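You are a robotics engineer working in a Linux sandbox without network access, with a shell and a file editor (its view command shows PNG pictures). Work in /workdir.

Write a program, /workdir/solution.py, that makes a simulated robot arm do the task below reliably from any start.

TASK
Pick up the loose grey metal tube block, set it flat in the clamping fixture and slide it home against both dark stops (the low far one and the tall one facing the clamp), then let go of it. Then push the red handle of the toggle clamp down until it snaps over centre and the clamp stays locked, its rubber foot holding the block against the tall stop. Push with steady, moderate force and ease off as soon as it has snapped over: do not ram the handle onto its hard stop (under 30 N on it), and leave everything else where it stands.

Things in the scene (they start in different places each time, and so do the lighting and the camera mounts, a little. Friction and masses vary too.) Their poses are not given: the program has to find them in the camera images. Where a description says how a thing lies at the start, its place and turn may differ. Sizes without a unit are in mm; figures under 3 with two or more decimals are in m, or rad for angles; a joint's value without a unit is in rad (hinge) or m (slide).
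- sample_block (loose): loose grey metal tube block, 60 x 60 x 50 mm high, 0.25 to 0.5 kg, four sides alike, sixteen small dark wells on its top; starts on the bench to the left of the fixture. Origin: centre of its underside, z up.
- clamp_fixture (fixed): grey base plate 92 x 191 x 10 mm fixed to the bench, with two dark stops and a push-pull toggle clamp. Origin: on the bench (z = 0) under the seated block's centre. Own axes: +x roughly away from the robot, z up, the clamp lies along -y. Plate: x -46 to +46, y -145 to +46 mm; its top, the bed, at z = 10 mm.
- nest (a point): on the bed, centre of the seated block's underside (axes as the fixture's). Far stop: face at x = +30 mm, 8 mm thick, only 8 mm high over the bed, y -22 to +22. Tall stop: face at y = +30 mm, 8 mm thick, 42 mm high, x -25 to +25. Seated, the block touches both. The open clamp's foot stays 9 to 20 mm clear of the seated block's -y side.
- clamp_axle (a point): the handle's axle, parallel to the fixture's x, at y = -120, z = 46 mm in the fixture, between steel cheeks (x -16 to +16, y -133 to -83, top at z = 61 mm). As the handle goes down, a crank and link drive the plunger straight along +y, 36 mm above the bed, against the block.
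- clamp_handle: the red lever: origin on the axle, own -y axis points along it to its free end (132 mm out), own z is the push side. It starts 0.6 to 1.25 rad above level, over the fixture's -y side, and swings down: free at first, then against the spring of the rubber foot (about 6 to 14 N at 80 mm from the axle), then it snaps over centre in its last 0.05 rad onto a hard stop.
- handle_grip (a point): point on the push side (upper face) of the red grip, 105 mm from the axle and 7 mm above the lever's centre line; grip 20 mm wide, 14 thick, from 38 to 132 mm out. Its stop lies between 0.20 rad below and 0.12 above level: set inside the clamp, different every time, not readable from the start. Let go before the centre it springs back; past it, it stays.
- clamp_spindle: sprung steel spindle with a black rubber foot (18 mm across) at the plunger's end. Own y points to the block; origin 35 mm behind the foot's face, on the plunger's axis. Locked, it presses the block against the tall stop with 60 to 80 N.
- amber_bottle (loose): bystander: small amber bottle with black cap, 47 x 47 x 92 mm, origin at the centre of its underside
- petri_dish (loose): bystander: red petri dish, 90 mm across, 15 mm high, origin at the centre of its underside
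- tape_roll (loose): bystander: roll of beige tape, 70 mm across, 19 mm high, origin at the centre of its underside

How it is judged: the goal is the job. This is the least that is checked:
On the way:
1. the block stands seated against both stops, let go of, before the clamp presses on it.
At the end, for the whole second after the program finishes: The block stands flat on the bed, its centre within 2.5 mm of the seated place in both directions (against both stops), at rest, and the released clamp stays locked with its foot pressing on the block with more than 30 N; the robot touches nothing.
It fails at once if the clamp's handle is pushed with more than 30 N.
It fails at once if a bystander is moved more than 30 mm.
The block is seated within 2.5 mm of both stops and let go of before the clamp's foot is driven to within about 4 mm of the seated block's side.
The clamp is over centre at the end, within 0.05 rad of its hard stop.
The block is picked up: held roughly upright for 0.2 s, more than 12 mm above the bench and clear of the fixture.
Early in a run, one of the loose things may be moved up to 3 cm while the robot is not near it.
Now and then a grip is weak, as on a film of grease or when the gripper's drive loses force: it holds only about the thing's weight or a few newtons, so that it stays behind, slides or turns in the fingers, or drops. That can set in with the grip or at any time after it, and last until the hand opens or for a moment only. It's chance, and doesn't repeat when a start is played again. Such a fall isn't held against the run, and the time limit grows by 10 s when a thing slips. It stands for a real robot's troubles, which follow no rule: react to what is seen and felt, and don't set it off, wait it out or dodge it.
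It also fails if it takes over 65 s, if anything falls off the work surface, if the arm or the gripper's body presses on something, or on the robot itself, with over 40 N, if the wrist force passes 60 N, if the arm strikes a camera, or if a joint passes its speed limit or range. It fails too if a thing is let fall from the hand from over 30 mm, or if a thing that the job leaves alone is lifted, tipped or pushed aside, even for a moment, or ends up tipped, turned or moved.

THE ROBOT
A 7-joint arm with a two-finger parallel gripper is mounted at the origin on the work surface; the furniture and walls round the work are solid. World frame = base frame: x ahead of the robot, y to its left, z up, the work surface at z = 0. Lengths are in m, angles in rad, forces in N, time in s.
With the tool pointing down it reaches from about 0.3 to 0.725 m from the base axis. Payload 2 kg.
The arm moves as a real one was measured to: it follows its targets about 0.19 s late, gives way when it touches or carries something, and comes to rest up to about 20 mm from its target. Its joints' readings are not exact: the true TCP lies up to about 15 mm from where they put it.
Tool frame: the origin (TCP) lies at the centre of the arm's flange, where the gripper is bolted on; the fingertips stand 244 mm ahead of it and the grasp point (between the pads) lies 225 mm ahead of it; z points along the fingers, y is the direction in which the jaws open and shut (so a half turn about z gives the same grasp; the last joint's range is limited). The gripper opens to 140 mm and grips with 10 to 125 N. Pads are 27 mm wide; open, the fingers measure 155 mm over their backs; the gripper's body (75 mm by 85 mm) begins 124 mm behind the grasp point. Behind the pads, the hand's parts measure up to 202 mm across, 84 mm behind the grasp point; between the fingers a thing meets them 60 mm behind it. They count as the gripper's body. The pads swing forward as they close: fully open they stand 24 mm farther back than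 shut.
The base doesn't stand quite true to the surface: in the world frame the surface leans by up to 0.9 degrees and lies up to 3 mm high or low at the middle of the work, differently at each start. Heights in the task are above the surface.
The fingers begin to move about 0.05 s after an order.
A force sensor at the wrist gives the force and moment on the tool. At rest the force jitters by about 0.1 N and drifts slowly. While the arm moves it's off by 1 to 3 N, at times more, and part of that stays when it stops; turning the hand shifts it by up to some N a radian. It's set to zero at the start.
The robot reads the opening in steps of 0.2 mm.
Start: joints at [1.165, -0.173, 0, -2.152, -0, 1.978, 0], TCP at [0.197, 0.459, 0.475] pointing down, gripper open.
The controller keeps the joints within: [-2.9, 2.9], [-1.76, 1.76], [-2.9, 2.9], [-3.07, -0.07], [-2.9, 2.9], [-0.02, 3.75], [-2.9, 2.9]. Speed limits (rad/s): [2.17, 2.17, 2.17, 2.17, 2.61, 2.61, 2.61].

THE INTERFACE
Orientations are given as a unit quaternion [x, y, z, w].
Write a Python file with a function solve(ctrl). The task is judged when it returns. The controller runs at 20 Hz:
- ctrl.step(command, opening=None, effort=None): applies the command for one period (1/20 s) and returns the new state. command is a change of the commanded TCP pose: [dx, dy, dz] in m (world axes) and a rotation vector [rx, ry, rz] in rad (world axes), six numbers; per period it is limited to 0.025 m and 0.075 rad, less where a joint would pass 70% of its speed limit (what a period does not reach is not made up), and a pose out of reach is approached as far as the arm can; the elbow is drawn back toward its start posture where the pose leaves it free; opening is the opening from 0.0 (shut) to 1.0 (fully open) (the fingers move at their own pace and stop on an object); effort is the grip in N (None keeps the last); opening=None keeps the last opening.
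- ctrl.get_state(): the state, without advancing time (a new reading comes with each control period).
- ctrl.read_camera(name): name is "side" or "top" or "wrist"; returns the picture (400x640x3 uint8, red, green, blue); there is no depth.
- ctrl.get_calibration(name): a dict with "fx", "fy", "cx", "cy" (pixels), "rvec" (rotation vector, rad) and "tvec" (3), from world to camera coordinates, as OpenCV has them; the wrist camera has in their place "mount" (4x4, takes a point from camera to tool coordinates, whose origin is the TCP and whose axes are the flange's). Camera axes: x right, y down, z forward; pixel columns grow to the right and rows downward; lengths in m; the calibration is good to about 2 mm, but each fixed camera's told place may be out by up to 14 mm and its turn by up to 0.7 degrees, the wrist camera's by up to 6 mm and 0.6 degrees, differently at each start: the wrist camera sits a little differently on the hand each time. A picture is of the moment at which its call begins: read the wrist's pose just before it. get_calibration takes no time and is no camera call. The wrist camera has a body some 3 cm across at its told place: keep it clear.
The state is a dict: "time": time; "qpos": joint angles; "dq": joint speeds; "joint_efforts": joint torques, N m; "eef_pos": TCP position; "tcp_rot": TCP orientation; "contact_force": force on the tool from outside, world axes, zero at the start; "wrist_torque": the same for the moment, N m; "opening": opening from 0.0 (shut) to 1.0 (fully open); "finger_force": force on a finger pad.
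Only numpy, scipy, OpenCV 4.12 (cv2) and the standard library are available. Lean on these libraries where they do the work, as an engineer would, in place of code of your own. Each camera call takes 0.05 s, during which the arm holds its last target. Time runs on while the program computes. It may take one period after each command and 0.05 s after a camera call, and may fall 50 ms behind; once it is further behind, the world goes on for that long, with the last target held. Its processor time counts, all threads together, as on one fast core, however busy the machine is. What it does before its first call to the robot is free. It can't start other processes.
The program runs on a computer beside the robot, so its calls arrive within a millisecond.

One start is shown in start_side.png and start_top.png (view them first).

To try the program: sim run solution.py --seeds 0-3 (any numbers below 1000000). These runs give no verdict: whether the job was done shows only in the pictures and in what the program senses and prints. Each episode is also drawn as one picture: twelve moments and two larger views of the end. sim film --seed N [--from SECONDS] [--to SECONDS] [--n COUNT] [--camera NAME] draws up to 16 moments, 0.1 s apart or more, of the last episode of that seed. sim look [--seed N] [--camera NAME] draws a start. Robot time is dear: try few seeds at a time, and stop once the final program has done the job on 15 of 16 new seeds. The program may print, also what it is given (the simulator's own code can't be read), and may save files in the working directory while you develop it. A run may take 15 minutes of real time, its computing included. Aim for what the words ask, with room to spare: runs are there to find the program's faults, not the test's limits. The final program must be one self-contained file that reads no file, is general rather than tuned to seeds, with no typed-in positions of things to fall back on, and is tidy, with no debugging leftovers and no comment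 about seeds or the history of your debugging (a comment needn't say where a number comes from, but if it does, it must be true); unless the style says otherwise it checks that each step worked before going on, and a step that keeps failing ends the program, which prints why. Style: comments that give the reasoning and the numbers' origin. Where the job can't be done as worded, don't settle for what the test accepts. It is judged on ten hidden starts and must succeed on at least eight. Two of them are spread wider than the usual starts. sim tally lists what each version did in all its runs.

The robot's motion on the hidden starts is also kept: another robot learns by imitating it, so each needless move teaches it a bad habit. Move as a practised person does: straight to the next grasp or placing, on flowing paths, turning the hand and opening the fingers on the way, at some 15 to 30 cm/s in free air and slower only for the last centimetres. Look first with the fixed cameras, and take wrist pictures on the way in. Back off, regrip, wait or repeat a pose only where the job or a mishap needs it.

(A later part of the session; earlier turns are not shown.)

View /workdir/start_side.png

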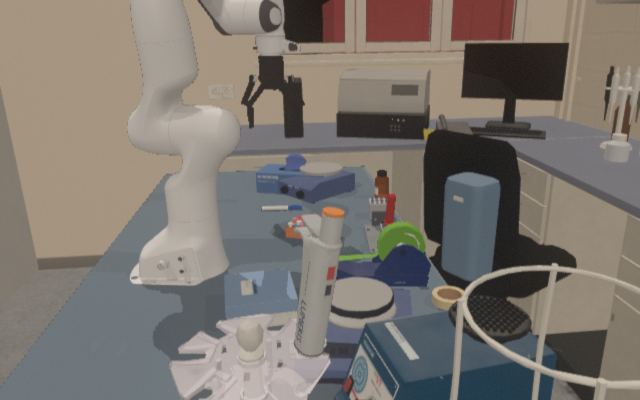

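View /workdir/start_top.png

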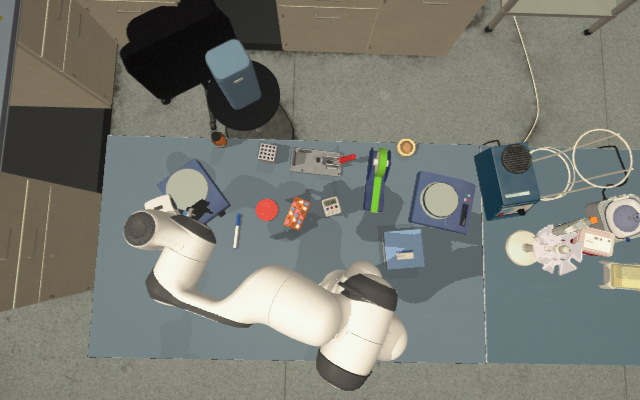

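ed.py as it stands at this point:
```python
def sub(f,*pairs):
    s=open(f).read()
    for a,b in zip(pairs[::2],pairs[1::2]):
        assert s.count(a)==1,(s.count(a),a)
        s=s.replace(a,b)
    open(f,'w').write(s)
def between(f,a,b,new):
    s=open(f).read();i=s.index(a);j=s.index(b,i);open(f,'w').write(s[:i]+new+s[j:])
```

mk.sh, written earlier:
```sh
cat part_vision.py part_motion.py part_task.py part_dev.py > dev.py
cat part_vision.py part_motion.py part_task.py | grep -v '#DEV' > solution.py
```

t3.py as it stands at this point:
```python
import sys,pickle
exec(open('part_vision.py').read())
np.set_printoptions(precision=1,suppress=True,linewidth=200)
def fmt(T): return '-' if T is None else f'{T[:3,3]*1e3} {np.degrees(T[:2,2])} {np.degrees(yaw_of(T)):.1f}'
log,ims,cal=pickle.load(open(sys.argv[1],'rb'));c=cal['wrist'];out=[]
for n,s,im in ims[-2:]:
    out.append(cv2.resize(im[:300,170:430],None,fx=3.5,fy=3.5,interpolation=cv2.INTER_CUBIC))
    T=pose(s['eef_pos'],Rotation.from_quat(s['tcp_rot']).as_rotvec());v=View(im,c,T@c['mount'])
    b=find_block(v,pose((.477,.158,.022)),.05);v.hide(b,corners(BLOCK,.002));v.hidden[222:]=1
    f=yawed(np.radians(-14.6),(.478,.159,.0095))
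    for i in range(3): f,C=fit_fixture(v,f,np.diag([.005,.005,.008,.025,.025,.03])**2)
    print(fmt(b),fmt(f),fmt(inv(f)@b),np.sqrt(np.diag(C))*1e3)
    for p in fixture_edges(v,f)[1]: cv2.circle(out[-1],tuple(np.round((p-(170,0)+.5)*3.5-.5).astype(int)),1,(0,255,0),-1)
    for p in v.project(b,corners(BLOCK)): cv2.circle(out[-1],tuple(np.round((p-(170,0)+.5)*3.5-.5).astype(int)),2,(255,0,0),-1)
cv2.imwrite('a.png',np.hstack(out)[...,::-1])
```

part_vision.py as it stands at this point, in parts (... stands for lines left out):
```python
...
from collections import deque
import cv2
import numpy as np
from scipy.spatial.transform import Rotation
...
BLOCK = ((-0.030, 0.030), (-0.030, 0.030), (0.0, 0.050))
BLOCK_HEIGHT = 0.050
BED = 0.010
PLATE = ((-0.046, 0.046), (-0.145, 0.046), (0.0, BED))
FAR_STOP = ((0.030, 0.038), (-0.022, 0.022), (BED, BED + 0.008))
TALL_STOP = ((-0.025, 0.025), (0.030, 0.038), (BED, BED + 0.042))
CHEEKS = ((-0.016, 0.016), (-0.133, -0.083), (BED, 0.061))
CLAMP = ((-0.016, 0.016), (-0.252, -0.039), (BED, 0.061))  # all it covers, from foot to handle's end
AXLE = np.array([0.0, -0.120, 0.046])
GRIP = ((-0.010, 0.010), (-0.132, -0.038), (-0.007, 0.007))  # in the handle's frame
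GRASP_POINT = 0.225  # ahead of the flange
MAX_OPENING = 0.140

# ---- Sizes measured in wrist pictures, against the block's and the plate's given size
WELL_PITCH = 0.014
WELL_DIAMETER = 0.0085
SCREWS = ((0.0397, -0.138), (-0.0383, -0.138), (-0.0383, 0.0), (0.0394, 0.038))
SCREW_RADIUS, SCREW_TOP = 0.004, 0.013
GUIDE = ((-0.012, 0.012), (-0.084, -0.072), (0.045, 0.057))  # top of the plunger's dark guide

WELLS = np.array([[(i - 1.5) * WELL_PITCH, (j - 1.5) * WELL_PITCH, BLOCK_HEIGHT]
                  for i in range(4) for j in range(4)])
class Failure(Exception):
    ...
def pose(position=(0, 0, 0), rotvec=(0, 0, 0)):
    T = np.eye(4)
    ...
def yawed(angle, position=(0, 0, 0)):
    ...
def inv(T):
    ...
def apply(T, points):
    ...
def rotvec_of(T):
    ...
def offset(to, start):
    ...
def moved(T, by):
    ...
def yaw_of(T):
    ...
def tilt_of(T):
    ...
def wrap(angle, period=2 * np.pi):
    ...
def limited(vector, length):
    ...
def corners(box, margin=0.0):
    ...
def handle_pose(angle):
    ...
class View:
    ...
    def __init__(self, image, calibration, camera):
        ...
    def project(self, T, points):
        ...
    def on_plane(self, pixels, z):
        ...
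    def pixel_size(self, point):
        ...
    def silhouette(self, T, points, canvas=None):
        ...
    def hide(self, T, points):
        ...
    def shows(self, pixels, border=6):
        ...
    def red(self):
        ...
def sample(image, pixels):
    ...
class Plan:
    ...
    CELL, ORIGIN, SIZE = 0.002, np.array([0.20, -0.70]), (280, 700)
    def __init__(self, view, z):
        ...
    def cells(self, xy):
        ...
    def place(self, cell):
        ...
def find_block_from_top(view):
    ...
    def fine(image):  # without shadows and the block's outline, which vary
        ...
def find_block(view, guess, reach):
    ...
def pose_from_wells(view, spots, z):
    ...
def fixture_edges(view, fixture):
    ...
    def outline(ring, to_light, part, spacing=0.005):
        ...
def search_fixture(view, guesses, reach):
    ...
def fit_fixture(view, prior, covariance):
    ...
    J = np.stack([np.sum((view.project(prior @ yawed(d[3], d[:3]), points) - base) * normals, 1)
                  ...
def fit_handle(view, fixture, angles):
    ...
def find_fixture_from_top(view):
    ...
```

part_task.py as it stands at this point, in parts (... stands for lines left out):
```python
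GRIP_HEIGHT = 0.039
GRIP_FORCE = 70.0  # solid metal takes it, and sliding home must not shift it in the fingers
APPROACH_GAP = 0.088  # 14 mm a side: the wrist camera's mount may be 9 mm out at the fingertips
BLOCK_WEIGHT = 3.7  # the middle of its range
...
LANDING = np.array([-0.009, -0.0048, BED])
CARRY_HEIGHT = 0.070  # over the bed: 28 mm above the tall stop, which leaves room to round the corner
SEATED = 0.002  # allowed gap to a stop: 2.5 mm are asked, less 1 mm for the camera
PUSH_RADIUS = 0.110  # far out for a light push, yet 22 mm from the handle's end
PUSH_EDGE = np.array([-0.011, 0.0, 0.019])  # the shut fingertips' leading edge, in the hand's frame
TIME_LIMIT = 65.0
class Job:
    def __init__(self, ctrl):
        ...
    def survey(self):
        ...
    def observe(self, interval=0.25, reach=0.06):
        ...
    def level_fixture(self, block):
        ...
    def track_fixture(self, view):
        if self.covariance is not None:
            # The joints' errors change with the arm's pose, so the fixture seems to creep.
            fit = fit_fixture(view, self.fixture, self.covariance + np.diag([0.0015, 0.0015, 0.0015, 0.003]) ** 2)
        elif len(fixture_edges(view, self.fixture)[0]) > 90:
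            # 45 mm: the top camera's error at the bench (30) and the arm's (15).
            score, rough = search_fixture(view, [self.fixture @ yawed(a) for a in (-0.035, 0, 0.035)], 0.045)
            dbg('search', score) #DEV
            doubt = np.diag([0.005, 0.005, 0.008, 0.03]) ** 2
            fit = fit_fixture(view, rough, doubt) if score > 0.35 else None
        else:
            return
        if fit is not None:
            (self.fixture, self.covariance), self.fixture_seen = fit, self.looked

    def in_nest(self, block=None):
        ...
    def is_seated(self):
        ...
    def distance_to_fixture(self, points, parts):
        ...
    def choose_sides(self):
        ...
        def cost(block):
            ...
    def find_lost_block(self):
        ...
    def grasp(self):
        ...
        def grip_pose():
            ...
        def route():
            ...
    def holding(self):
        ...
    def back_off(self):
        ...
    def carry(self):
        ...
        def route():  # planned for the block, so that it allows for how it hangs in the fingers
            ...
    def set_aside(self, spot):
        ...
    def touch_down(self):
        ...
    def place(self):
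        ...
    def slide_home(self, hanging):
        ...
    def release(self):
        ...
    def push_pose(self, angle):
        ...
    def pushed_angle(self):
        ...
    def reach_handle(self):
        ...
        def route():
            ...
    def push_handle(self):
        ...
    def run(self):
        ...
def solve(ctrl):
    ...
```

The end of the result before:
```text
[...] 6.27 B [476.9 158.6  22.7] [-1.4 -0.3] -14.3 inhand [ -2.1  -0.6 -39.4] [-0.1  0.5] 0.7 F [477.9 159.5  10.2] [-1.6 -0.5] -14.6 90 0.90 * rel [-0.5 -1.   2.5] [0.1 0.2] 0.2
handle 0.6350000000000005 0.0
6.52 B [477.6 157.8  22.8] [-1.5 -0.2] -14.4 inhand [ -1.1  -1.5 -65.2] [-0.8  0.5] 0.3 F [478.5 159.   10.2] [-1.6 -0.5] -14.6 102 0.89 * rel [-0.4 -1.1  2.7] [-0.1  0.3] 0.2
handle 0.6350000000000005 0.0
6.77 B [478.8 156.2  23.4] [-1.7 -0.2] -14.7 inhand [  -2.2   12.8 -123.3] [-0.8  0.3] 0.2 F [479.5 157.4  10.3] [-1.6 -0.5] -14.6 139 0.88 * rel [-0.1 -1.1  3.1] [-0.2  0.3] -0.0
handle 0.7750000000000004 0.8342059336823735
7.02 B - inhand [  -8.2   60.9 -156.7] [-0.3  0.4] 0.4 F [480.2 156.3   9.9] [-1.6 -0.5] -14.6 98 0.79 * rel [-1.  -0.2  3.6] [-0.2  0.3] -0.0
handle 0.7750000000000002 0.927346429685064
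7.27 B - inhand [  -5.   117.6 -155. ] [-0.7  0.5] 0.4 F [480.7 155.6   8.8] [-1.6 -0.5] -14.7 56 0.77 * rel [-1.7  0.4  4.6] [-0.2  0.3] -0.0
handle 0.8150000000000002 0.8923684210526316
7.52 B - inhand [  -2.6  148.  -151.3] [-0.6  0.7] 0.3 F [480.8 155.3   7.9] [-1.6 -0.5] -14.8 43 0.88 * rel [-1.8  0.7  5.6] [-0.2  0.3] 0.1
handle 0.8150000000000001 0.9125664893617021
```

```bash
cd /workdir; python3 - <<'E'
from ed import *
sub('part_vision.py',"WELL_PITCH = 0.014\n","WELL_PITCH = 0.01415\n")
sub('part_task.py',"""        if fit is not None:
""","""        if fit is not None:
            if self.covariance is not None and self.held is None and self.block_seen < self.looked:
                self.block = fit[0] @ inv(self.fixture) @ self.block  # out of sight, it creeps along
""")
E
sh mk.sh; sim run dev.py --seeds 0,23; for f in d/run_[34]*.txt; do echo $f; sed -n '/touch/,$p' $f | cut -c1-220; done
```

```text
seed 0: ran (15.72 s, 0.32 s of it while the program computed)
  peaks (forces smoothed over 0.04 s; joint_speed as a share of its limit): {'wrist_N': 18.09, 'joint_speed': 0.27}
  printed:
    d/run_3_7630 end 14.35
seed 23: ran (17.77 s, 0.33 s of it while the program computed)
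  peaks (forces smoothed over 0.04 s; joint_speed as a share of its limit): {'wrist_N': 17.89, 'joint_speed': 0.63}
  printed:
    d/run_4_8131 end 16.48
seed 0 drawn, picture: /workdir/pics/film_7_0.png
seed 23 drawn, picture: /workdir/pics/film_7_23.png
2 run
d/run_3_7630.txt
touch 5.25
5.25 slide [8.6 4.1] [0.7 0.7] 5.3 [0. 0.] [False False]
5.30 slide [8.4 4. ] [0.7 0. ] 5.2 [0.8 0.8] [False False]
5.35 slide [8.4 4. ] [ 0.4 -0.1] 5.8 [1.2 1.2] [False False]
5.40 slide [8.4 3.9] [0.1 0.8] 6.1 [1.6 1.6] [False False]
5.45 slide [8.2 3.6] [0.6 1.2] 6.1 [2. 2.] [False False]
5.50 slide [7.9 3. ] [0.9 1.4] 5.6 [2.4 2.4] [False False]
5.55 slide [7.3 1.9] [0.7 0.6] 5.8 [2.8 2.8] [False False]
5.60 B [471.4 160.4  20.7] [-1.6 -0.4] -14.6 inhand [ -2.2   0.  -38.7] [0.1 0.2] 0.7 F [478.1 159.9  10.1] [-1.6 -0.6] -14.7 83 0.89 * rel [-6.3 -1.   0.8] [-0.   0.2] 0.2
5.65 slide [5.  0.1] [1.9 3.1] 5.5 [3.2 3.2] [False False]
5.70 slide [3.5 0.2] [1.9 1.7] 6.8 [4. 4.] [False False]
5.75 slide [1.8 0.3] [0.4 1.5] 4.0 [4.4 4.4] [False False]
5.80 slide [0.1 0.2] [0.9 2.6] 5.6 [4.8 4.8] [False False]
5.85 slide [-0.1  0.1] [4.  4.2] 7.6 [5.2 5.2] [False  True]
5.90 slide [-0.1  0. ] [4.1 4.5] 7.6 [5.6 5.2] [ True  True]
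6.10 B [477.3 159.5  20.5] [-1.6 -0.3] -14.5 inhand [ -3.1  -1.4 -38.8] [0.2 0.4] 1.0 F [477.9 159.8  10. ] [-1.6 -0.6] -14.6 96 0.89 * rel [-0.3 -0.2  0.4] [-0.1  0.3] 0.2
6.35 B [477.3 159.2  20.7] [-1.5 -0.2] -14.5 inhand [ -2.   -1.6 -39.3] [0.1 0.6] 0.9 F [478.  159.7  10.1] [-1.6 -0.6] -14.6 96 0.89 * rel [-0.3 -0.5  0.6] [-0.   0.5] 0.1
handle 0.6350000000000005 0.0
6.60 B [478.1 159.   20.4] [-1.7 -0.4] -14.5 inhand [ -1.1  -2.  -65.7] [-0.6  0.1] 0.6 F [478.5 159.1  10.3] [-1.6 -0.6] -14.6 100 0.87 * rel [-0.2 -0.1  0.1] [-0.2  0.2] 0.1
handle 0.6350000000000005 0.0
6.85 B [479.  157.1  20.5] [-1.5 -0.1] -14.7 inhand [  -2.6   11.1 -124.6] [-0.5  0.4] 0.6 F [479.6 157.6  10.4] [-1.6 -0.6] -14.6 141 0.82 * rel [-0.2 -0.4  0.2] [-0.1  0.6] -0.0
handle 0.7750000000000004 0.8398950131233596
7.10 B - inhand [  -7.5   57.3 -159.6] [-0.1  0.6] 0.4 F [480.2 156.3  10. ] [-1.6 -0.6] -14.7 98 0.73 * rel [-0.2 -0.4  0.2] [-0.1  0.6] -0.0
handle 0.7950000000000003 0.9301948051948052
7.35 B - inhand [  -4.3  113.2 -159.6] [-0.5  0.8] 0.4 F [480.5 155.9   8.8] [-1.6 -0.6] -14.7 57 0.74 * rel [-0.2 -0.4  0.2] [-0.1  0.6] -0.0
handle 0.8150000000000002 0.9178225595393876
7.60 B - inhand [  -0.6  144.4 -157.9] [-0.5  0.9] 0.2 F [480.8 155.4   7.6] [-1.6 -0.6] -14.7 45 0.89 * rel [-0.2 -0.4  0.2] [-0.1  0.6] -0.0
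handle 0.8150000000000001 0.908002520478891
7.75 a 0.935 meas 1.051 r 109.2 x 0.6 fn 0.0 [-0.2 -0.1  0.3]
7.80 a 0.905 meas 1.023 r 109.2 x 0.6 fn 0.7 [0.3 0.6 0.5]
7.85 a 0.875 meas 0.994 r 109.1 x 0.6 fn 0.6 [0.5 0.2 0.7]
7.90 a 0.845 meas 0.966 r 108.9 x 0.4 fn 0.8 [0.1 0.6 0.6]
7.95 a 0.815 meas 0.937 r 108.7 x 0.3 fn 0.5 [-0.1  0.3  0.5]
8.00 a 0.785 meas 0.908 r 108.7 x 0.2 fn 0.4 [-0.3  0.   0.6]
8.05 a 0.755 meas 0.878 r 108.7 x 0.2 fn 0.6 [0.1 0.7 0.2]
8.10 a 0.725 meas 0.847 r 108.7 x 0.2 fn 0.9 [0.2 0.6 0.7]
8.15 a 0.695 meas 0.816 r 108.8 x 0.3 fn 0.3 [-0.2 -0.1  0.5]
8.20 a 0.665 meas 0.785 r 108.9 x 0.6 fn 1.0 [-0.2  0.7  0.7]
8.25 a 0.635 meas 0.755 r 108.9 x 0.8 fn 1.1 [-0.1  0.3  1.3]
8.30 a 0.605 meas 0.725 r 109.0 x 0.8 fn 1.0 [0.1 0.5 0.9]
8.35 a 0.575 meas 0.695 r 109.0 x 0.7 fn 1.0 [-0.3  0.2  1.1]
8.40 a 0.562 meas 0.664 r 109.0 x 0.7 fn 1.2 [-0.4  0.7  1. ]
8.45 a 0.550 meas 0.633 r 109.0 x 0.7 fn 1.0 [-0.4  0.7  0.8]
8.50 a 0.537 meas 0.605 r 109.1 x 0.7 fn 0.7 [0.1 0.9 0.3]
8.55 a 0.525 meas 0.582 r 109.3 x 0.8 fn 0.6 [-0.1  0.7  0.2]
8.60 a 0.512 meas 0.562 r 109.6 x 0.8 fn 0.4 [0.1 0.4 0.2]
8.65 a 0.500 meas 0.544 r 109.9 x 0.9 fn 0.2 [0.1 0.  0.2]
8.70 a 0.487 meas 0.529 r 110.2 x 1.0 fn 0.8 [-0.1  0.5  0.6]
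8.75 a 0.475 meas 0.515 r 110.5 x 1.1 fn 0.9 [0.2 0.9 0.5]
8.80 a 0.462 meas 0.502 r 110.7 x 1.2 fn 0.8 [0.2 0.7 0.5]
8.85 a 0.450 meas 0.490 r 110.7 x 1.1 fn 0.8 [-0.2  0.7  0.5]
8.90 a 0.437 meas 0.479 r 110.6 x 1.1 fn 0.7 [-0.1  0.   0.8]
8.95 a 0.425 meas 0.468 r 110.6 x 1.1 fn 0.7 [-0.6 -0.2  0.9]
9.00 a 0.412 meas 0.457 r 110.7 x 1.1 fn 1.0 [-0.2  0.   1.1]
9.05 a 0.400 meas 0.445 r 110.8 x 1.1 fn 0.6 [-0.4 -0.   0.6]
9.10 a 0.387 meas 0.432 r 110.9 x 1.2 fn 0.7 [-0.4  0.4  0.6]
9.15 a 0.375 meas 0.420 r 111.0 x 1.2 fn 1.0 [0.  0.6 0.8]
9.20 a 0.362 meas 0.407 r 111.1 x 1.2 fn 0.8 [0.1 0.3 0.7]
9.25 a 0.350 meas 0.396 r 110.9 x 1.1 fn 1.2 [-0.1 -0.   1.3]
9.30 a 0.337 meas 0.384 r 110.6 x 1.1 fn 1.0 [ 0.1 -0.2  1.1]
9.35 a 0.325 meas 0.374 r 110.3 x 1.1 fn 1.0 [0.5 0.  1. ]
9.40 a 0.312 meas 0.362 r 110.3 x 1.2 fn 1.0 [-0.1 -0.1  1.1]
9.45 a 0.300 meas 0.350 r 110.5 x 1.2 fn 0.9 [-0.1  0.5  0.8]
9.50 a 0.287 meas 0.337 r 110.6 x 1.3 fn 0.6 [-0.1  0.4  0.5]
9.55 a 0.275 meas 0.324 r 110.6 x 1.3 fn 1.3 [-0.1  0.5  1.2]
9.60 a 0.262 meas 0.314 r 110.5 x 1.3 fn 2.4 [-0.1  0.1  2.5]
9.65 a 0.250 meas 0.305 r 110.5 x 1.3 fn 2.5 [-0.4  0.2  2.6]
9.70 a 0.237 meas 0.297 r 110.4 x 1.3 fn 2.9 [-0.6 -0.4  3.2]
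9.75 a 0.225 meas 0.290 r 110.4 x 1.3 fn 3.2 [-0.7 -0.9  3.6]
9.80 a 0.217 meas 0.284 r 110.4 x 1.4 fn 3.6 [-0.8 -0.4  3.9]
9.85 a 0.210 meas 0.278 r 110.4 x 1.4 fn 4.2 [-0.7  0.   4.4]
9.90 a 0.202 meas 0.271 r 110.5 x 1.4 fn 4.1 [-1.3  0.7  4. ]
9.95 a 0.195 meas 0.266 r 110.4 x 1.4 fn 4.6 [-1.2  0.2  4.7]
10.00 a 0.187 meas 0.261 r 110.4 x 1.4 fn 4.6 [-1.3 -0.5  4.9]
10.05 a 0.180 meas 0.256 r 110.4 x 1.5 fn 4.7 [-1.7  0.5  4.7]
10.10 a 0.172 meas 0.250 r 110.4 x 1.4 fn 5.3 [-1.4  0.2  5.4]
10.15 a 0.165 meas 0.245 r 110.4 x 1.5 fn 5.2 [-1.4  1.   5.1]
10.20 a 0.157 meas 0.239 r 110.4 x 1.4 fn 5.2 [-1.6  0.   5.4]
10.25 a 0.150 meas 0.233 r 110.3 x 1.4 fn 5.7 [-1.7 -0.4  5.9]
10.30 a 0.142 meas 0.228 r 110.3 x 1.4 fn 5.7 [-1.3 -0.5  6. ]
10.35 a 0.135 meas 0.222 r 110.4 x 1.4 fn 5.6 [-1.5 -0.3  5.8]
10.40 a 0.127 meas 0.216 r 110.4 x 1.4 fn 5.8 [-1.8  0.7  5.8]
10.45 a 0.120 meas 0.210 r 110.4 x 1.4 fn 5.8 [-1.9  0.5  5.8]
10.50 a 0.112 meas 0.204 r 110.3 x 1.4 fn 6.2 [-1.7  0.   6.4]
10.55 a 0.105 meas 0.198 r 110.4 x 1.5 fn 6.2 [-1.8  0.6  6.2]
10.60 a 0.097 meas 0.192 r 110.3 x 1.4 fn 6.5 [-1.6  0.1  6.6]
10.65 a 0.090 meas 0.185 r 110.3 x 1.5 fn 6.5 [-1.7  0.5  6.6]
10.70 a 0.082 meas 0.179 r 110.3 x 1.4 fn 6.7 [-1.5  0.   6.8]
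10.75 a 0.075 meas 0.172 r 110.2 x 1.4 fn 6.8 [-2.1 -0.5  6.9]
10.80 a 0.067 meas 0.166 r 110.2 x 1.4 fn 6.6 [-2.2 -0.7  6.8]
10.85 a 0.060 meas 0.159 r 110.3 x 1.4 fn 6.6 [-2.1 -0.3  6.8]
10.90 a 0.052 meas 0.151 r 110.3 x 1.4 fn 6.7 [-1.9  0.3  6.7]
10.95 a 0.045 meas 0.144 r 110.3 x 1.4 fn 6.4 [-1.9  0.2  6.4]
11.00 a 0.037 meas 0.136 r 110.2 x 1.4 fn 6.2 [-1.7 -0.4  6.3]
11.05 a 0.030 meas 0.128 r 110.2 x 1.4 fn 6.3 [-1.7  0.2  6.3]
11.10 a 0.022 meas 0.120 r 110.2 x 1.3 fn 6.1 [-1.9 -0.8  6.3]
11.15 a 0.015 meas 0.112 r 110.2 x 1.3 fn 5.9 [-2.3 -0.   5.9]
11.20 a 0.007 meas 0.104 r 110.1 x 1.3 fn 5.8 [-2.3 -0.2  5.9]
11.25 a -0.000 meas 0.096 r 110.1 x 1.3 fn 6.0 [-2.1 -0.8  6.1]
11.30 a -0.008 meas 0.088 r 110.1 x 1.3 fn 6.0 [-2.3 -1.   6.1]
11.35 a -0.015 meas 0.079 r 110.1 x 1.3 fn 5.7 [-2.4 -0.7  5.7]
11.40 a -0.023 meas 0.070 r 110.1 x 1.3 fn 5.8 [-2.1 -0.5  5.8]
11.45 a -0.030 meas 0.060 r 110.1 x 1.2 fn 5.1 [-2.  -0.   5.2]
11.50 a -0.038 meas 0.050 r 110.0 x 1.2 fn 4.8 [-1.8 -0.9  4.8]
11.55 a -0.045 meas 0.040 r 110.0 x 1.2 fn 5.0 [-1.6  0.1  5. ]
11.60 a -0.053 meas 0.030 r 109.9 x 1.1 fn 5.0 [-1.7 -0.5  5. ]
11.65 a -0.060 meas 0.020 r 109.9 x 1.1 fn 5.6 [-1.6 -0.1  5.6]
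11.70 a -0.068 meas 0.011 r 109.9 x 1.1 fn 5.2 [-1.6 -0.8  5.2]
11.75 a -0.075 meas 0.003 r 109.8 x 1.1 fn 5.1 [-1.3 -1.3  5.1]
11.80 a -0.083 meas -0.005 r 109.8 x 1.1 fn 4.8 [-1.3 -0.8  4.8]
11.85 a -0.090 meas -0.014 r 109.8 x 1.1 fn 4.3 [-1.4 -1.   4.3]
11.90 a -0.098 meas -0.024 r 109.8 x 1.0 fn 3.5 [-0.7 -0.5  3.5]
11.95 a -0.105 meas -0.035 r 109.8 x 1.0 fn 2.8 [-0.3 -0.1  2.8]
12.00 a -0.113 meas -0.048 r 109.7 x 1.0 fn 2.0 [-0.5 -0.9  2. ]
12.05 a -0.120 meas -0.062 r 109.7 x 0.9 fn 0.9 [-0.6 -0.2  0.9]
12.10 a -0.128 meas -0.077 r 109.6 x 1.0 fn 0.2 [-0.  -0.1  0.2]
12.15 a -0.135 meas -0.092 r 109.5 x 1.2 fn 0.2 [0.5 0.1 0.2]
12.20 a -0.143 meas -0.105 r 109.4 x 1.5 fn 13.7 [-1.9 -1.5 13.6]
12.25 a -0.150 meas -0.103 r 109.4 x 2.0 fn 8.5 [-4.8 -0.9  8.5]
12.30 a -0.158 meas -0.103 r 109.4 x 1.9 fn 9.1 [-4.6 -1.1  9. ]
12.35 a -0.165 meas -0.104 r 109.4 x 1.8 fn 9.4 [-4.1 -1.   9.3]
12.40 a -0.173 meas -0.104 r 109.4 x 1.8 fn 9.7 [-4.2 -0.8  9.6]
12.45 a -0.180 meas -0.104 r 109.4 x 1.8 fn 9.9 [-4.1 -1.5  9.8]
12.50 a -0.188 meas -0.104 r 109.4 x 1.7 fn 10.1 [-3.8 -1.2 10.1]
12.55 a -0.195 meas -0.104 r 109.4 x 1.7 fn 10.3 [-3.8 -1.4 10.2]
12.60 a -0.203 meas -0.104 r 109.4 x 1.7 fn 10.4 [-3.5 -1.3 10.3]
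12.65 a -0.210 meas -0.104 r 109.4 x 1.7 fn 10.5 [-3.5 -1.4 10.4]
12.70 a -0.218 meas -0.104 r 109.4 x 1.7 fn 10.5 [-3.4 -1.3 10.5]
12.75 a -0.225 meas -0.104 r 109.4 x 1.7 fn 11.0 [-3.6 -1.5 10.9]
12.80 a -0.233 meas -0.104 r 109.4 x 1.7 fn 11.6 [-3.7 -1.3 11.6]
12.85 a -0.240 meas -0.105 r 109.4 x 1.7 fn 12.4 [-4.  -1.6 12.3]
12.90 a -0.248 meas -0.105 r 109.4 x 1.8 fn 13.0 [-4.1 -1.5 12.9]
12.95 a -0.255 meas -0.105 r 109.4 x 1.8 fn 13.6 [-4.4 -2.  13.4]
13.00 a -0.263 meas -0.105 r 109.3 x 1.8 fn 14.1 [-4.4 -2.1 14. ]
13.05 a -0.270 meas -0.105 r 109.3 x 1.8 fn 14.9 [-4.6 -2.3 14.7]
13.10 a -0.278 meas -0.106 r 109.3 x 1.8 fn 15.3 [-4.8 -2.3 15.1]
13.15 a -0.285 meas -0.106 r 109.3 x 1.9 fn 16.2 [-4.9 -2.5 16. ]
13.20 a -0.293 meas -0.106 r 109.3 x 1.9 fn 17.0 [-5.2 -2.4 16.8]
13.25 B - inhand [ -2.5 217.8 -50.2] [-0.   0.5] 0.0 F [480.8 155.4   7.6] [-1.6 -0.6] -14.7 45 0.89   rel [-0.2 -0.4  0.2] [-0.1  0.6] -0.0
13.50 B - inhand [ -1.  217.8 -52.6] [-0.3  0.5] 0.0 F [480.8 155.4   7.6] [-1.6 -0.6] -14.7 45 0.89   rel [-0.2 -0.4  0.2] [-0.1  0.6] -0.0
13.75 B - inhand [ -1.8 215.9 -80. ] [-0.7  0.7] -0.1 F [480.8 155.4   7.6] [-1.6 -0.6] -14.7 45 0.89   rel [-0.2 -0.4  0.2] [-0.1  0.6] -0.0
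14.00 B - inhand [  -2.9  214.8 -106.3] [-0.1  0.9] -0.1 F [480.8 155.4   7.6] [-1.6 -0.6] -14.7 45 0.89   rel [-0.2 -0.4  0.2] [-0.1  0.6] -0.0
14.30 B - inhand [  -1.8  214.6 -109. ] [-0.1  0.9] -0.1 F [480.8 155.4   7.6] [-1.6 -0.6] -14.7 45 0.89   rel [-0.2 -0.4  0.2] [-0.1  0.6] -0.0
d/run_4_8131.txt
touch 5.575
5.58 slide [10.2  4.4] [0.7 0.1] 4.4 [0. 0.] [False False]
5.62 slide [10.1  4.3] [ 1.1 -0. ] 5.7 [0.8 0.8] [False False]
5.67 slide [10.1  4.2] [0.6 0.7] 6.4 [1.2 1.2] [False False]
5.72 slide [10.4  3.9] [-0.5  1. ] 6.4 [1.6 1.6] [False False]
5.78 slide [10.8  3. ] [-0.3  0.3] 4.8 [2. 2.] [False False]
5.83 slide [11.6  1.7] [-0.1  0. ] 3.1 [2.4 2.4] [False False]
5.88 slide [12.4  0.3] [-0.4  3.4] 2.2 [2.8 2.8] [False False]
5.92 B [496.5 221.8  24.1] [-1.2 -0. ] -13.1 inhand [ -1.4  -2.8 -40.3] [-0.1  0.2] 0.4 F [509.2 218.8  10.8] [-1.1 -0. ] -12.7 71 0.79 * rel [-12.7   0.2   3.5] [-0.1 -0. ] -0.4
5.97 slide [12.2 -0.1] [1.  1.5] 2.4 [3.2 3.2] [False False]
6.03 slide [11.6 -0.1] [1.3 1.7] 2.7 [4. 4.] [False False]
6.08 slide [10.8 -0.1] [1.3 2.5] 2.9 [4.4 4.4] [False False]
6.12 slide [ 9.7 -0.2] [1.3 3.5] 2.7 [4.8 4.8] [False False]
6.17 slide [ 8.4 -0.2] [1.2 4.2] 2.7 [5.2 5.2] [False  True]
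6.22 slide [ 7.2 -0.3] [1.3 4.5] 2.4 [5.6 5.2] [False  True]
6.28 slide [ 6.1 -0.2] [1.1 4.2] 2.1 [6.  5.2] [False  True]
6.33 B [504.  220.   24.4] [-1.3 -0.1] -13.5 inhand [ -1.5  -2.9 -40.2] [-0.   0.2] 0.4 F [509.4 218.9  10.6] [-1.1 -0. ] -12.8 72 0.71 * rel [-5.3 -0.   3.9] [-0.2 -0.1] -0.7
6.38 slide [4.3 0. ] [0.8 4.8] 2.0 [6.4 5.2] [False  True]
6.42 slide [3.3 0. ] [0.9 4.9] 2.6 [7.2 5.2] [False  True]
6.47 slide [2.5 0.1] [0.9 5.1] 2.0 [7.6 5.2] [False  True]
6.53 slide [1.7 0.1] [1.  5.3] 2.0 [8.  5.2] [False  True]
6.58 slide [0.8 0.1] [1.  5.1] 1.6 [8.4 5.2] [False  True]
6.62 slide [0.2 0.1] [4.2 5.7] 4.3 [8.8 5.2] [ True  True]
6.83 B [508.5 218.5  24.1] [-1.4  0.2] -13.4 inhand [ -0.3  -6.2 -40.9] [0.  0.7] 1.2 F [509.4 218.4   9.5] [-1.1 -0. ] -12.8 83 0.63 * rel [-0.6  0.   4.6] [-0.4  0.2] -0.6
7.08 B [508.7 218.5  24.2] [-1.4  0.2] -13.4 inhand [  5.6  -7.4 -41.4] [-0.3  0.6] 1.4 F [509.6 218.4   9.3] [-1.1 -0. ] -12.8 81 0.69 * rel [-0.7 -0.   5. ] [-0.3  0.2] -0.5
handle 0.7350000000000005 0.0
7.33 B [509.  218.1  24.1] [-1.2  0.3] -13.4 inhand [  4.7  -2.7 -72.7] [-0.4  0.5] 1.4 F [510.1 218.    8.5] [-1.1 -0. ] -12.8 102 0.78 * rel [-0.8 -0.1  5.5] [-0.2  0.3] -0.6
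handle 0.7350000000000005 0.0
7.58 B [509.5 217.1  23.7] [-0.9  0.3] -13.5 inhand [   4.4    9.5 -130.3] [-0.2  0.4] 1.4 F [510.2 217.2  10.5] [-1.1 -0. ] -12.8 144 0.76 * rel [-0.4 -0.2  3.1] [0.1 0.3] -0.7
handle 0.8950000000000005 0.8285714285714286
7.83 B - inhand [  -1.7   55.4 -163. ] [0.  0.4] 1.1 F [511.3 216.3   8. ] [-1.1 -0. ] -12.8 100 0.82 * rel [-0.4 -0.2  3.1] [0.1 0.3] -0.7
handle 0.8350000000000004 0.8870021611608521
8.07 B - inhand [  -0.4  113.1 -163.2] [-0.4  0.5] 1.0 F [512.1 216.5   7.5] [-1.1 -0. ] -12.8 58 0.86 * rel [-0.4 -0.2  3.1] [0.1 0.3] -0.7
handle 0.9350000000000003 0.8700810185185185
8.32 B - inhand [   2.1  138.7 -158.6] [-0.3  0.8] 0.8 F [512.4 216.6   7.7] [-1.1 -0. ] -12.8 47 0.83 * rel [-0.4 -0.2  3.1] [0.1 0.3] -0.7
handle 0.9350000000000002 0.8598937583001328
8.57 B - inhand [   6.   133.1 -158.6] [-0.2  0.7] 0.0 F [512.3 216.7   7.7] [-1.1 -0. ] -12.8 50 0.82 * rel [-0.4 -0.2  3.1] [0.1 0.3] -0.7
handle 0.935 0.8724747474747475
8.82 B - inhand [   5.   134.9 -158.8] [-0.2  0.6] 0.2 F [512.5 216.9   7.5] [-1.1 -0. ] -12.8 49 0.82 * rel [-0.4 -0.2  3.1] [0.1 0.3] -0.7
handle 0.9349999999999999 0.8789237668161435
9.07 B - inhand [   5.6  134.2 -159.2] [-0.1  0.5] 0.0 F [512.7 216.7   7.1] [-1.1 -0. ] -12.9 49 0.86 * rel [-0.4 -0.2  3.1] [0.1 0.3] -0.7
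handle 0.9349999999999998 0.867600254614895
9.32 B - inhand [   4.8  135.1 -158.8] [-0.1  0.4] 0.0 F [512.8 216.8   7.1] [-1.1 -0. ] -12.9 49 0.80 * rel [-0.4 -0.2  3.1] [0.1 0.3] -0.7
handle 0.9349999999999997 0.8725930680359435
9.57 B - inhand [   3.8  136.1 -158.1] [-0.1  0.3] 0.1 F [512.8 216.7   7.2] [-1.1 -0. ] -12.9 49 0.84 * rel [-0.4 -0.2  3.1] [0.1 0.3] -0.7
handle 0.9349999999999996 0.86649632705206
9.82 B - inhand [   3.6  136.  -157.7] [-0.   0.2] 0.1 F [512.8 216.5   7.3] [-1.1 -0. ] -12.9 49 0.86 * rel [-0.4 -0.2  3.1] [0.1 0.3] -0.7
handle 0.9349999999999995 0.8652007648183556
10.03 a 1.055 meas 1.178 r 111.0 x -2.0 fn 0.0 [ 1.  -0.1  0.3]
10.07 a 1.025 meas 1.148 r 111.3 x -0.9 fn 0.1 [ 0.9 -0.1  0.4]
10.12 a 0.995 meas 1.116 r 111.2 x -0.3 fn -0.3 [ 0.8 -0.4  0.3]
10.18 a 0.965 meas 1.082 r 111.0 x 0.1 fn -0.2 [ 1.4 -0.6  0.8]
10.22 a 0.935 meas 1.048 r 110.7 x 0.1 fn -0.5 [ 1.3 -0.7  0.3]
10.28 a 0.905 meas 1.015 r 110.3 x -0.0 fn -0.5 [ 1.1 -0.6  0.1]
10.32 a 0.875 meas 0.983 r 110.0 x -0.2 fn -1.0 [ 1.1 -1.  -0.2]
10.38 a 0.845 meas 0.952 r 109.8 x -0.3 fn -0.3 [ 0.3 -0.4 -0.1]
10.43 a 0.815 meas 0.924 r 109.6 x -0.4 fn 0.3 [0.3 0.1 0.2]
10.47 a 0.785 meas 0.897 r 109.6 x -0.3 fn 0.3 [ 0.9 -0.3  0.9]
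10.53 a 0.755 meas 0.871 r 109.5 x -0.2 fn 0.7 [ 0.7 -0.1  1.2]
10.57 a 0.725 meas 0.844 r 109.5 x -0.2 fn 0.4 [ 0.6 -0.3  0.8]
10.62 a 0.695 meas 0.818 r 109.5 x -0.2 fn 0.3 [0.8 0.2 0.2]
10.68 a 0.665 meas 0.791 r 109.6 x -0.3 fn 0.5 [ 0.6 -0.   0.7]
10.72 a 0.635 meas 0.764 r 109.6 x -0.3 fn 0.4 [0.6 0.3 0.3]
10.78 a 0.605 meas 0.737 r 109.6 x -0.4 fn 0.2 [ 0.7  0.4 -0.1]
10.82 a 0.575 meas 0.711 r 109.7 x -0.5 fn 0.0 [ 0.8  0.5 -0.3]
10.88 a 0.562 meas 0.684 r 109.9 x -0.6 fn 0.2 [ 1.5 -0.1  0.3]
10.93 a 0.550 meas 0.658 r 110.1 x -0.8 fn 0.1 [ 1.  -0.   0.1]
10.97 a 0.537 meas 0.635 r 110.2 x -0.9 fn -0.6 [ 1.1 -0.3 -0.5]
11.03 a 0.525 meas 0.616 r 110.3 x -1.0 fn 0.3 [1.  0.1 0.4]
11.07 a 0.512 meas 0.602 r 110.5 x -1.0 fn 0.1 [ 0.5 -0.1  0.2]
11.12 a 0.500 meas 0.590 r 110.5 x -0.9 fn 0.0 [ 0.4 -0.3  0.2]
11.18 a 0.487 meas 0.578 r 110.5 x -0.8 fn 0.6 [0.3 0.1 0.7]
11.22 a 0.475 meas 0.565 r 110.6 x -0.8 fn 0.8 [0.5 0.2 0.7]
11.28 a 0.462 meas 0.551 r 110.5 x -0.7 fn 0.9 [0.3 0.1 0.9]
11.32 a 0.450 meas 0.535 r 110.5 x -0.8 fn 0.6 [-0.1 -0.2  0.8]
11.38 a 0.437 meas 0.519 r 110.5 x -0.9 fn 0.6 [0.3 0.4 0.4]
11.43 a 0.425 meas 0.503 r 110.5 x -0.9 fn 0.8 [0.5 0.9 0.4]
11.47 a 0.412 meas 0.489 r 110.4 x -0.9 fn 0.2 [1.1 0.2 0.1]
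11.53 a 0.400 meas 0.477 r 110.4 x -0.9 fn 1.3 [1.  0.2 1.3]
11.57 a 0.387 meas 0.468 r 110.4 x -0.8 fn 1.6 [0.5 0.2 1.7]
11.62 a 0.375 meas 0.461 r 110.4 x -0.7 fn 1.8 [0.3 0.6 1.8]
11.68 a 0.362 meas 0.456 r 110.4 x -0.6 fn 2.3 [0.1 1.  2.1]
11.72 a 0.350 meas 0.451 r 110.4 x -0.6 fn 2.6 [-0.2  0.9  2.5]
11.78 a 0.337 meas 0.444 r 110.3 x -0.6 fn 3.1 [-0.4  0.4  3.2]
11.82 a 0.330 meas 0.437 r 110.3 x -0.5 fn 3.4 [-0.2  1.   3.3]
11.88 a 0.322 meas 0.429 r 110.3 x -0.5 fn 3.4 [-0.4  0.8  3.3]
11.93 a 0.315 meas 0.422 r 110.3 x -0.5 fn 3.9 [-0.6  1.1  3.8]
11.97 a 0.307 meas 0.416 r 110.3 x -0.5 fn 3.9 [-0.9  0.7  3.9]
12.03 a 0.300 meas 0.412 r 110.2 x -0.5 fn 4.0 [-0.7  0.7  4.1]
12.07 a 0.292 meas 0.408 r 110.2 x -0.5 fn 4.3 [-0.7  0.7  4.4]
12.12 a 0.285 meas 0.404 r 110.2 x -0.4 fn 4.5 [-0.9  0.8  4.5]
12.18 a 0.277 meas 0.400 r 110.2 x -0.4 fn 4.3 [-1.3  0.9  4.3]
12.22 a 0.270 meas 0.395 r 110.3 x -0.4 fn 4.8 [-1.2  1.   4.8]
12.28 a 0.262 meas 0.389 r 110.2 x -0.4 fn 4.9 [-1.2  0.5  5.1]
12.32 a 0.255 meas 0.383 r 110.2 x -0.4 fn 4.9 [-0.9  0.5  5.1]
12.38 a 0.247 meas 0.377 r 110.2 x -0.4 fn 5.2 [-1.5  0.9  5.2]
12.43 a 0.240 meas 0.371 r 110.2 x -0.4 fn 5.4 [-0.9  0.7  5.5]
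12.47 a 0.232 meas 0.365 r 110.2 x -0.3 fn 5.6 [-1.1  1.1  5.6]
12.53 a 0.225 meas 0.359 r 110.1 x -0.3 fn 5.5 [-1.   0.8  5.5]
12.57 a 0.217 meas 0.354 r 110.1 x -0.3 fn 5.4 [-1.   0.9  5.4]
12.62 a 0.210 meas 0.348 r 110.1 x -0.3 fn 5.6 [-0.9  0.7  5.7]
12.68 a 0.202 meas 0.342 r 110.1 x -0.3 fn 5.7 [-1.2  0.5  5.8]
12.72 a 0.195 meas 0.336 r 110.1 x -0.3 fn 5.8 [-1.2  0.8  5.9]
12.78 a 0.187 meas 0.329 r 110.1 x -0.3 fn 5.9 [-1.5  0.6  6. ]
12.82 a 0.180 meas 0.322 r 110.1 x -0.3 fn 5.8 [-1.5  0.4  6. ]
12.88 a 0.172 meas 0.315 r 110.1 x -0.3 fn 5.8 [-1.3  0.5  5.9]
12.93 a 0.165 meas 0.308 r 110.0 x -0.3 fn 6.0 [-1.8  0.6  6.1]
12.97 a 0.157 meas 0.300 r 110.0 x -0.3 fn 5.7 [-1.5  0.5  5.8]
13.03 a 0.150 meas 0.293 r 110.0 x -0.3 fn 6.1 [-1.8  0.6  6.2]
13.07 a 0.142 meas 0.285 r 110.0 x -0.3 fn 5.8 [-1.7  0.4  5.9]
13.12 a 0.135 meas 0.278 r 109.9 x -0.3 fn 5.8 [-1.8  0.4  5.9]
13.18 a 0.127 meas 0.270 r 109.9 x -0.3 fn 6.1 [-1.8  0.2  6.2]
13.22 a 0.120 meas 0.262 r 109.9 x -0.3 fn 6.1 [-1.4  0.2  6.3]
13.28 a 0.112 meas 0.253 r 109.9 x -0.3 fn 5.9 [-1.5  0.2  6. ]
13.32 a 0.105 meas 0.244 r 109.9 x -0.3 fn 5.9 [-1.6  0.   6.1]
13.38 a 0.097 meas 0.235 r 109.8 x -0.3 fn 5.6 [-1.7 -0.4  5.8]
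13.43 a 0.090 meas 0.225 r 109.8 x -0.3 fn 5.3 [-1.4 -0.4  5.5]
13.47 a 0.082 meas 0.215 r 109.8 x -0.3 fn 5.0 [-1.5 -0.6  5.3]
13.53 a 0.075 meas 0.205 r 109.8 x -0.3 fn 4.6 [-1.3 -0.6  4.8]
13.57 a 0.067 meas 0.195 r 109.7 x -0.3 fn 4.6 [-0.9 -0.3  4.8]
13.62 a 0.060 meas 0.184 r 109.7 x -0.3 fn 3.9 [-1.1 -0.6  4.1]
13.68 a 0.052 meas 0.173 r 109.7 x -0.3 fn 3.9 [-0.9 -0.6  4.1]
13.72 a 0.045 meas 0.162 r 109.6 x -0.3 fn 3.3 [-0.6 -0.8  3.5]
13.78 a 0.037 meas 0.151 r 109.6 x -0.4 fn 3.4 [-0.7 -0.5  3.5]
13.82 a 0.030 meas 0.139 r 109.6 x -0.4 fn 3.0 [-0.5 -0.3  3.1]
13.88 a 0.022 meas 0.127 r 109.5 x -0.4 fn 3.0 [-0.3 -1.   3.2]
13.93 a 0.015 meas 0.113 r 109.4 x -0.4 fn 2.1 [-0.5 -0.8  2.2]
13.97 a 0.007 meas 0.100 r 109.4 x -0.4 fn 1.9 [-0.3 -0.8  2. ]
14.03 a -0.000 meas 0.087 r 109.3 x -0.5 fn 1.7 [ 0.  -0.8  1.8]
14.07 a -0.008 meas 0.074 r 109.3 x -0.5 fn 1.1 [ 0.  -0.2  1.1]
14.12 a -0.015 meas 0.060 r 109.2 x -0.5 fn 0.6 [-0.2 -0.5  0.6]
14.18 a -0.023 meas 0.047 r 109.2 x -0.4 fn 0.1 [0.3 0.  0.1]
14.22 a -0.030 meas 0.034 r 109.2 x -0.0 fn 0.1 [ 0.4 -0.6  0.1]
14.28 a -0.038 meas 0.022 r 109.3 x 0.3 fn -0.4 [ 0.7 -0.6 -0.3]
14.32 a -0.045 meas 0.016 r 109.3 x 0.7 fn 9.6 [-1.9 -1.2  9.6]
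14.38 a -0.053 meas 0.017 r 109.3 x 0.7 fn 6.9 [-2.3 -1.1  6.9]
14.43 a -0.060 meas 0.017 r 109.3 x 0.7 fn 7.2 [-2.4 -1.4  7.3]
14.47 a -0.068 meas 0.016 r 109.3 x 0.7 fn 7.4 [-2.3 -1.2  7.4]
14.53 a -0.075 meas 0.016 r 109.3 x 0.7 fn 7.4 [-2.3 -1.3  7.4]
14.57 a -0.083 meas 0.016 r 109.3 x 0.7 fn 7.8 [-2.2 -1.2  7.8]
14.62 a -0.090 meas 0.016 r 109.3 x 0.6 fn 8.1 [-2.1 -1.1  8.1]
14.68 a -0.098 meas 0.016 r 109.3 x 0.6 fn 8.5 [-2.1 -1.2  8.5]
14.72 a -0.105 meas 0.016 r 109.3 x 0.7 fn 9.0 [-2.3 -1.2  9.1]
14.78 a -0.113 meas 0.016 r 109.3 x 0.7 fn 9.9 [-2.7 -1.2  9.9]
14.82 a -0.120 meas 0.016 r 109.3 x 0.7 fn 10.5 [-2.7 -1.3 10.5]
14.88 a -0.128 meas 0.015 r 109.3 x 0.7 fn 11.0 [-2.8 -1.7 11. ]
14.93 a -0.135 meas 0.015 r 109.3 x 0.7 fn 11.7 [-2.9 -1.7 11.7]
14.97 a -0.143 meas 0.015 r 109.3 x 0.8 fn 12.0 [-3.1 -1.8 12.1]
15.03 a -0.150 meas 0.015 r 109.3 x 0.8 fn 12.7 [-3.4 -1.8 12.7]
15.07 a -0.158 meas 0.015 r 109.3 x 0.8 fn 13.3 [-3.5 -2.  13.3]
15.12 a -0.165 meas 0.015 r 109.3 x 0.8 fn 13.9 [-3.7 -2.2 14. ]
15.18 a -0.173 meas 0.014 r 109.3 x 0.8 fn 14.5 [-4.  -2.2 14.5]
15.22 a -0.180 meas 0.014 r 109.3 x 0.9 fn 15.1 [-4.1 -2.1 15.1]
15.28 a -0.188 meas 0.014 r 109.3 x 0.9 fn 15.6 [-4.4 -2.4 15.7]
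15.32 a -0.195 meas 0.014 r 109.3 x 0.9 fn 16.4 [-4.3 -2.4 16.5]
15.38 B - inhand [ -3.7 217.8 -60.2] [0.1 0.3] -0.1 F [512.8 216.5   7.3] [-1.1 -0. ] -12.9 49 0.86   rel [-0.4 -0.2  3.1] [0.1 0.3] -0.7
15.62 B - inhand [ -0.7 217.5 -63.8] [-0.3  0.2] 0.4 F [512.8 216.5   7.3] [-1.1 -0. ] -12.9 49 0.86   rel [-0.4 -0.2  3.1] [0.1 0.3] -0.7
15.88 B - inhand [  3.4 216.9 -96.6] [-0.4  0.4] 0.4 F [512.8 216.5   7.3] [-1.1 -0. ] -12.9 49 0.86   rel [-0.4 -0.2  3.1] [0.1 0.3] -0.7
16.12 B - inhand [   0.5  217.1 -120. ] [0.  0.6] 0.5 F [512.8 216.5   7.3] [-1.1 -0. ] -12.9 49 0.86   rel [-0.4 -0.2  3.1] [0.1 0.3] -0.7
16.43 B - inhand [   1.2  215.7 -120.4] [0.1 0.6] 0.3 F [512.8 216.5   7.3] [-1.1 -0. ] -12.9 49 0.86   rel [-0.4 -0.2  3.1] [0.1 0.3] -0.7
```

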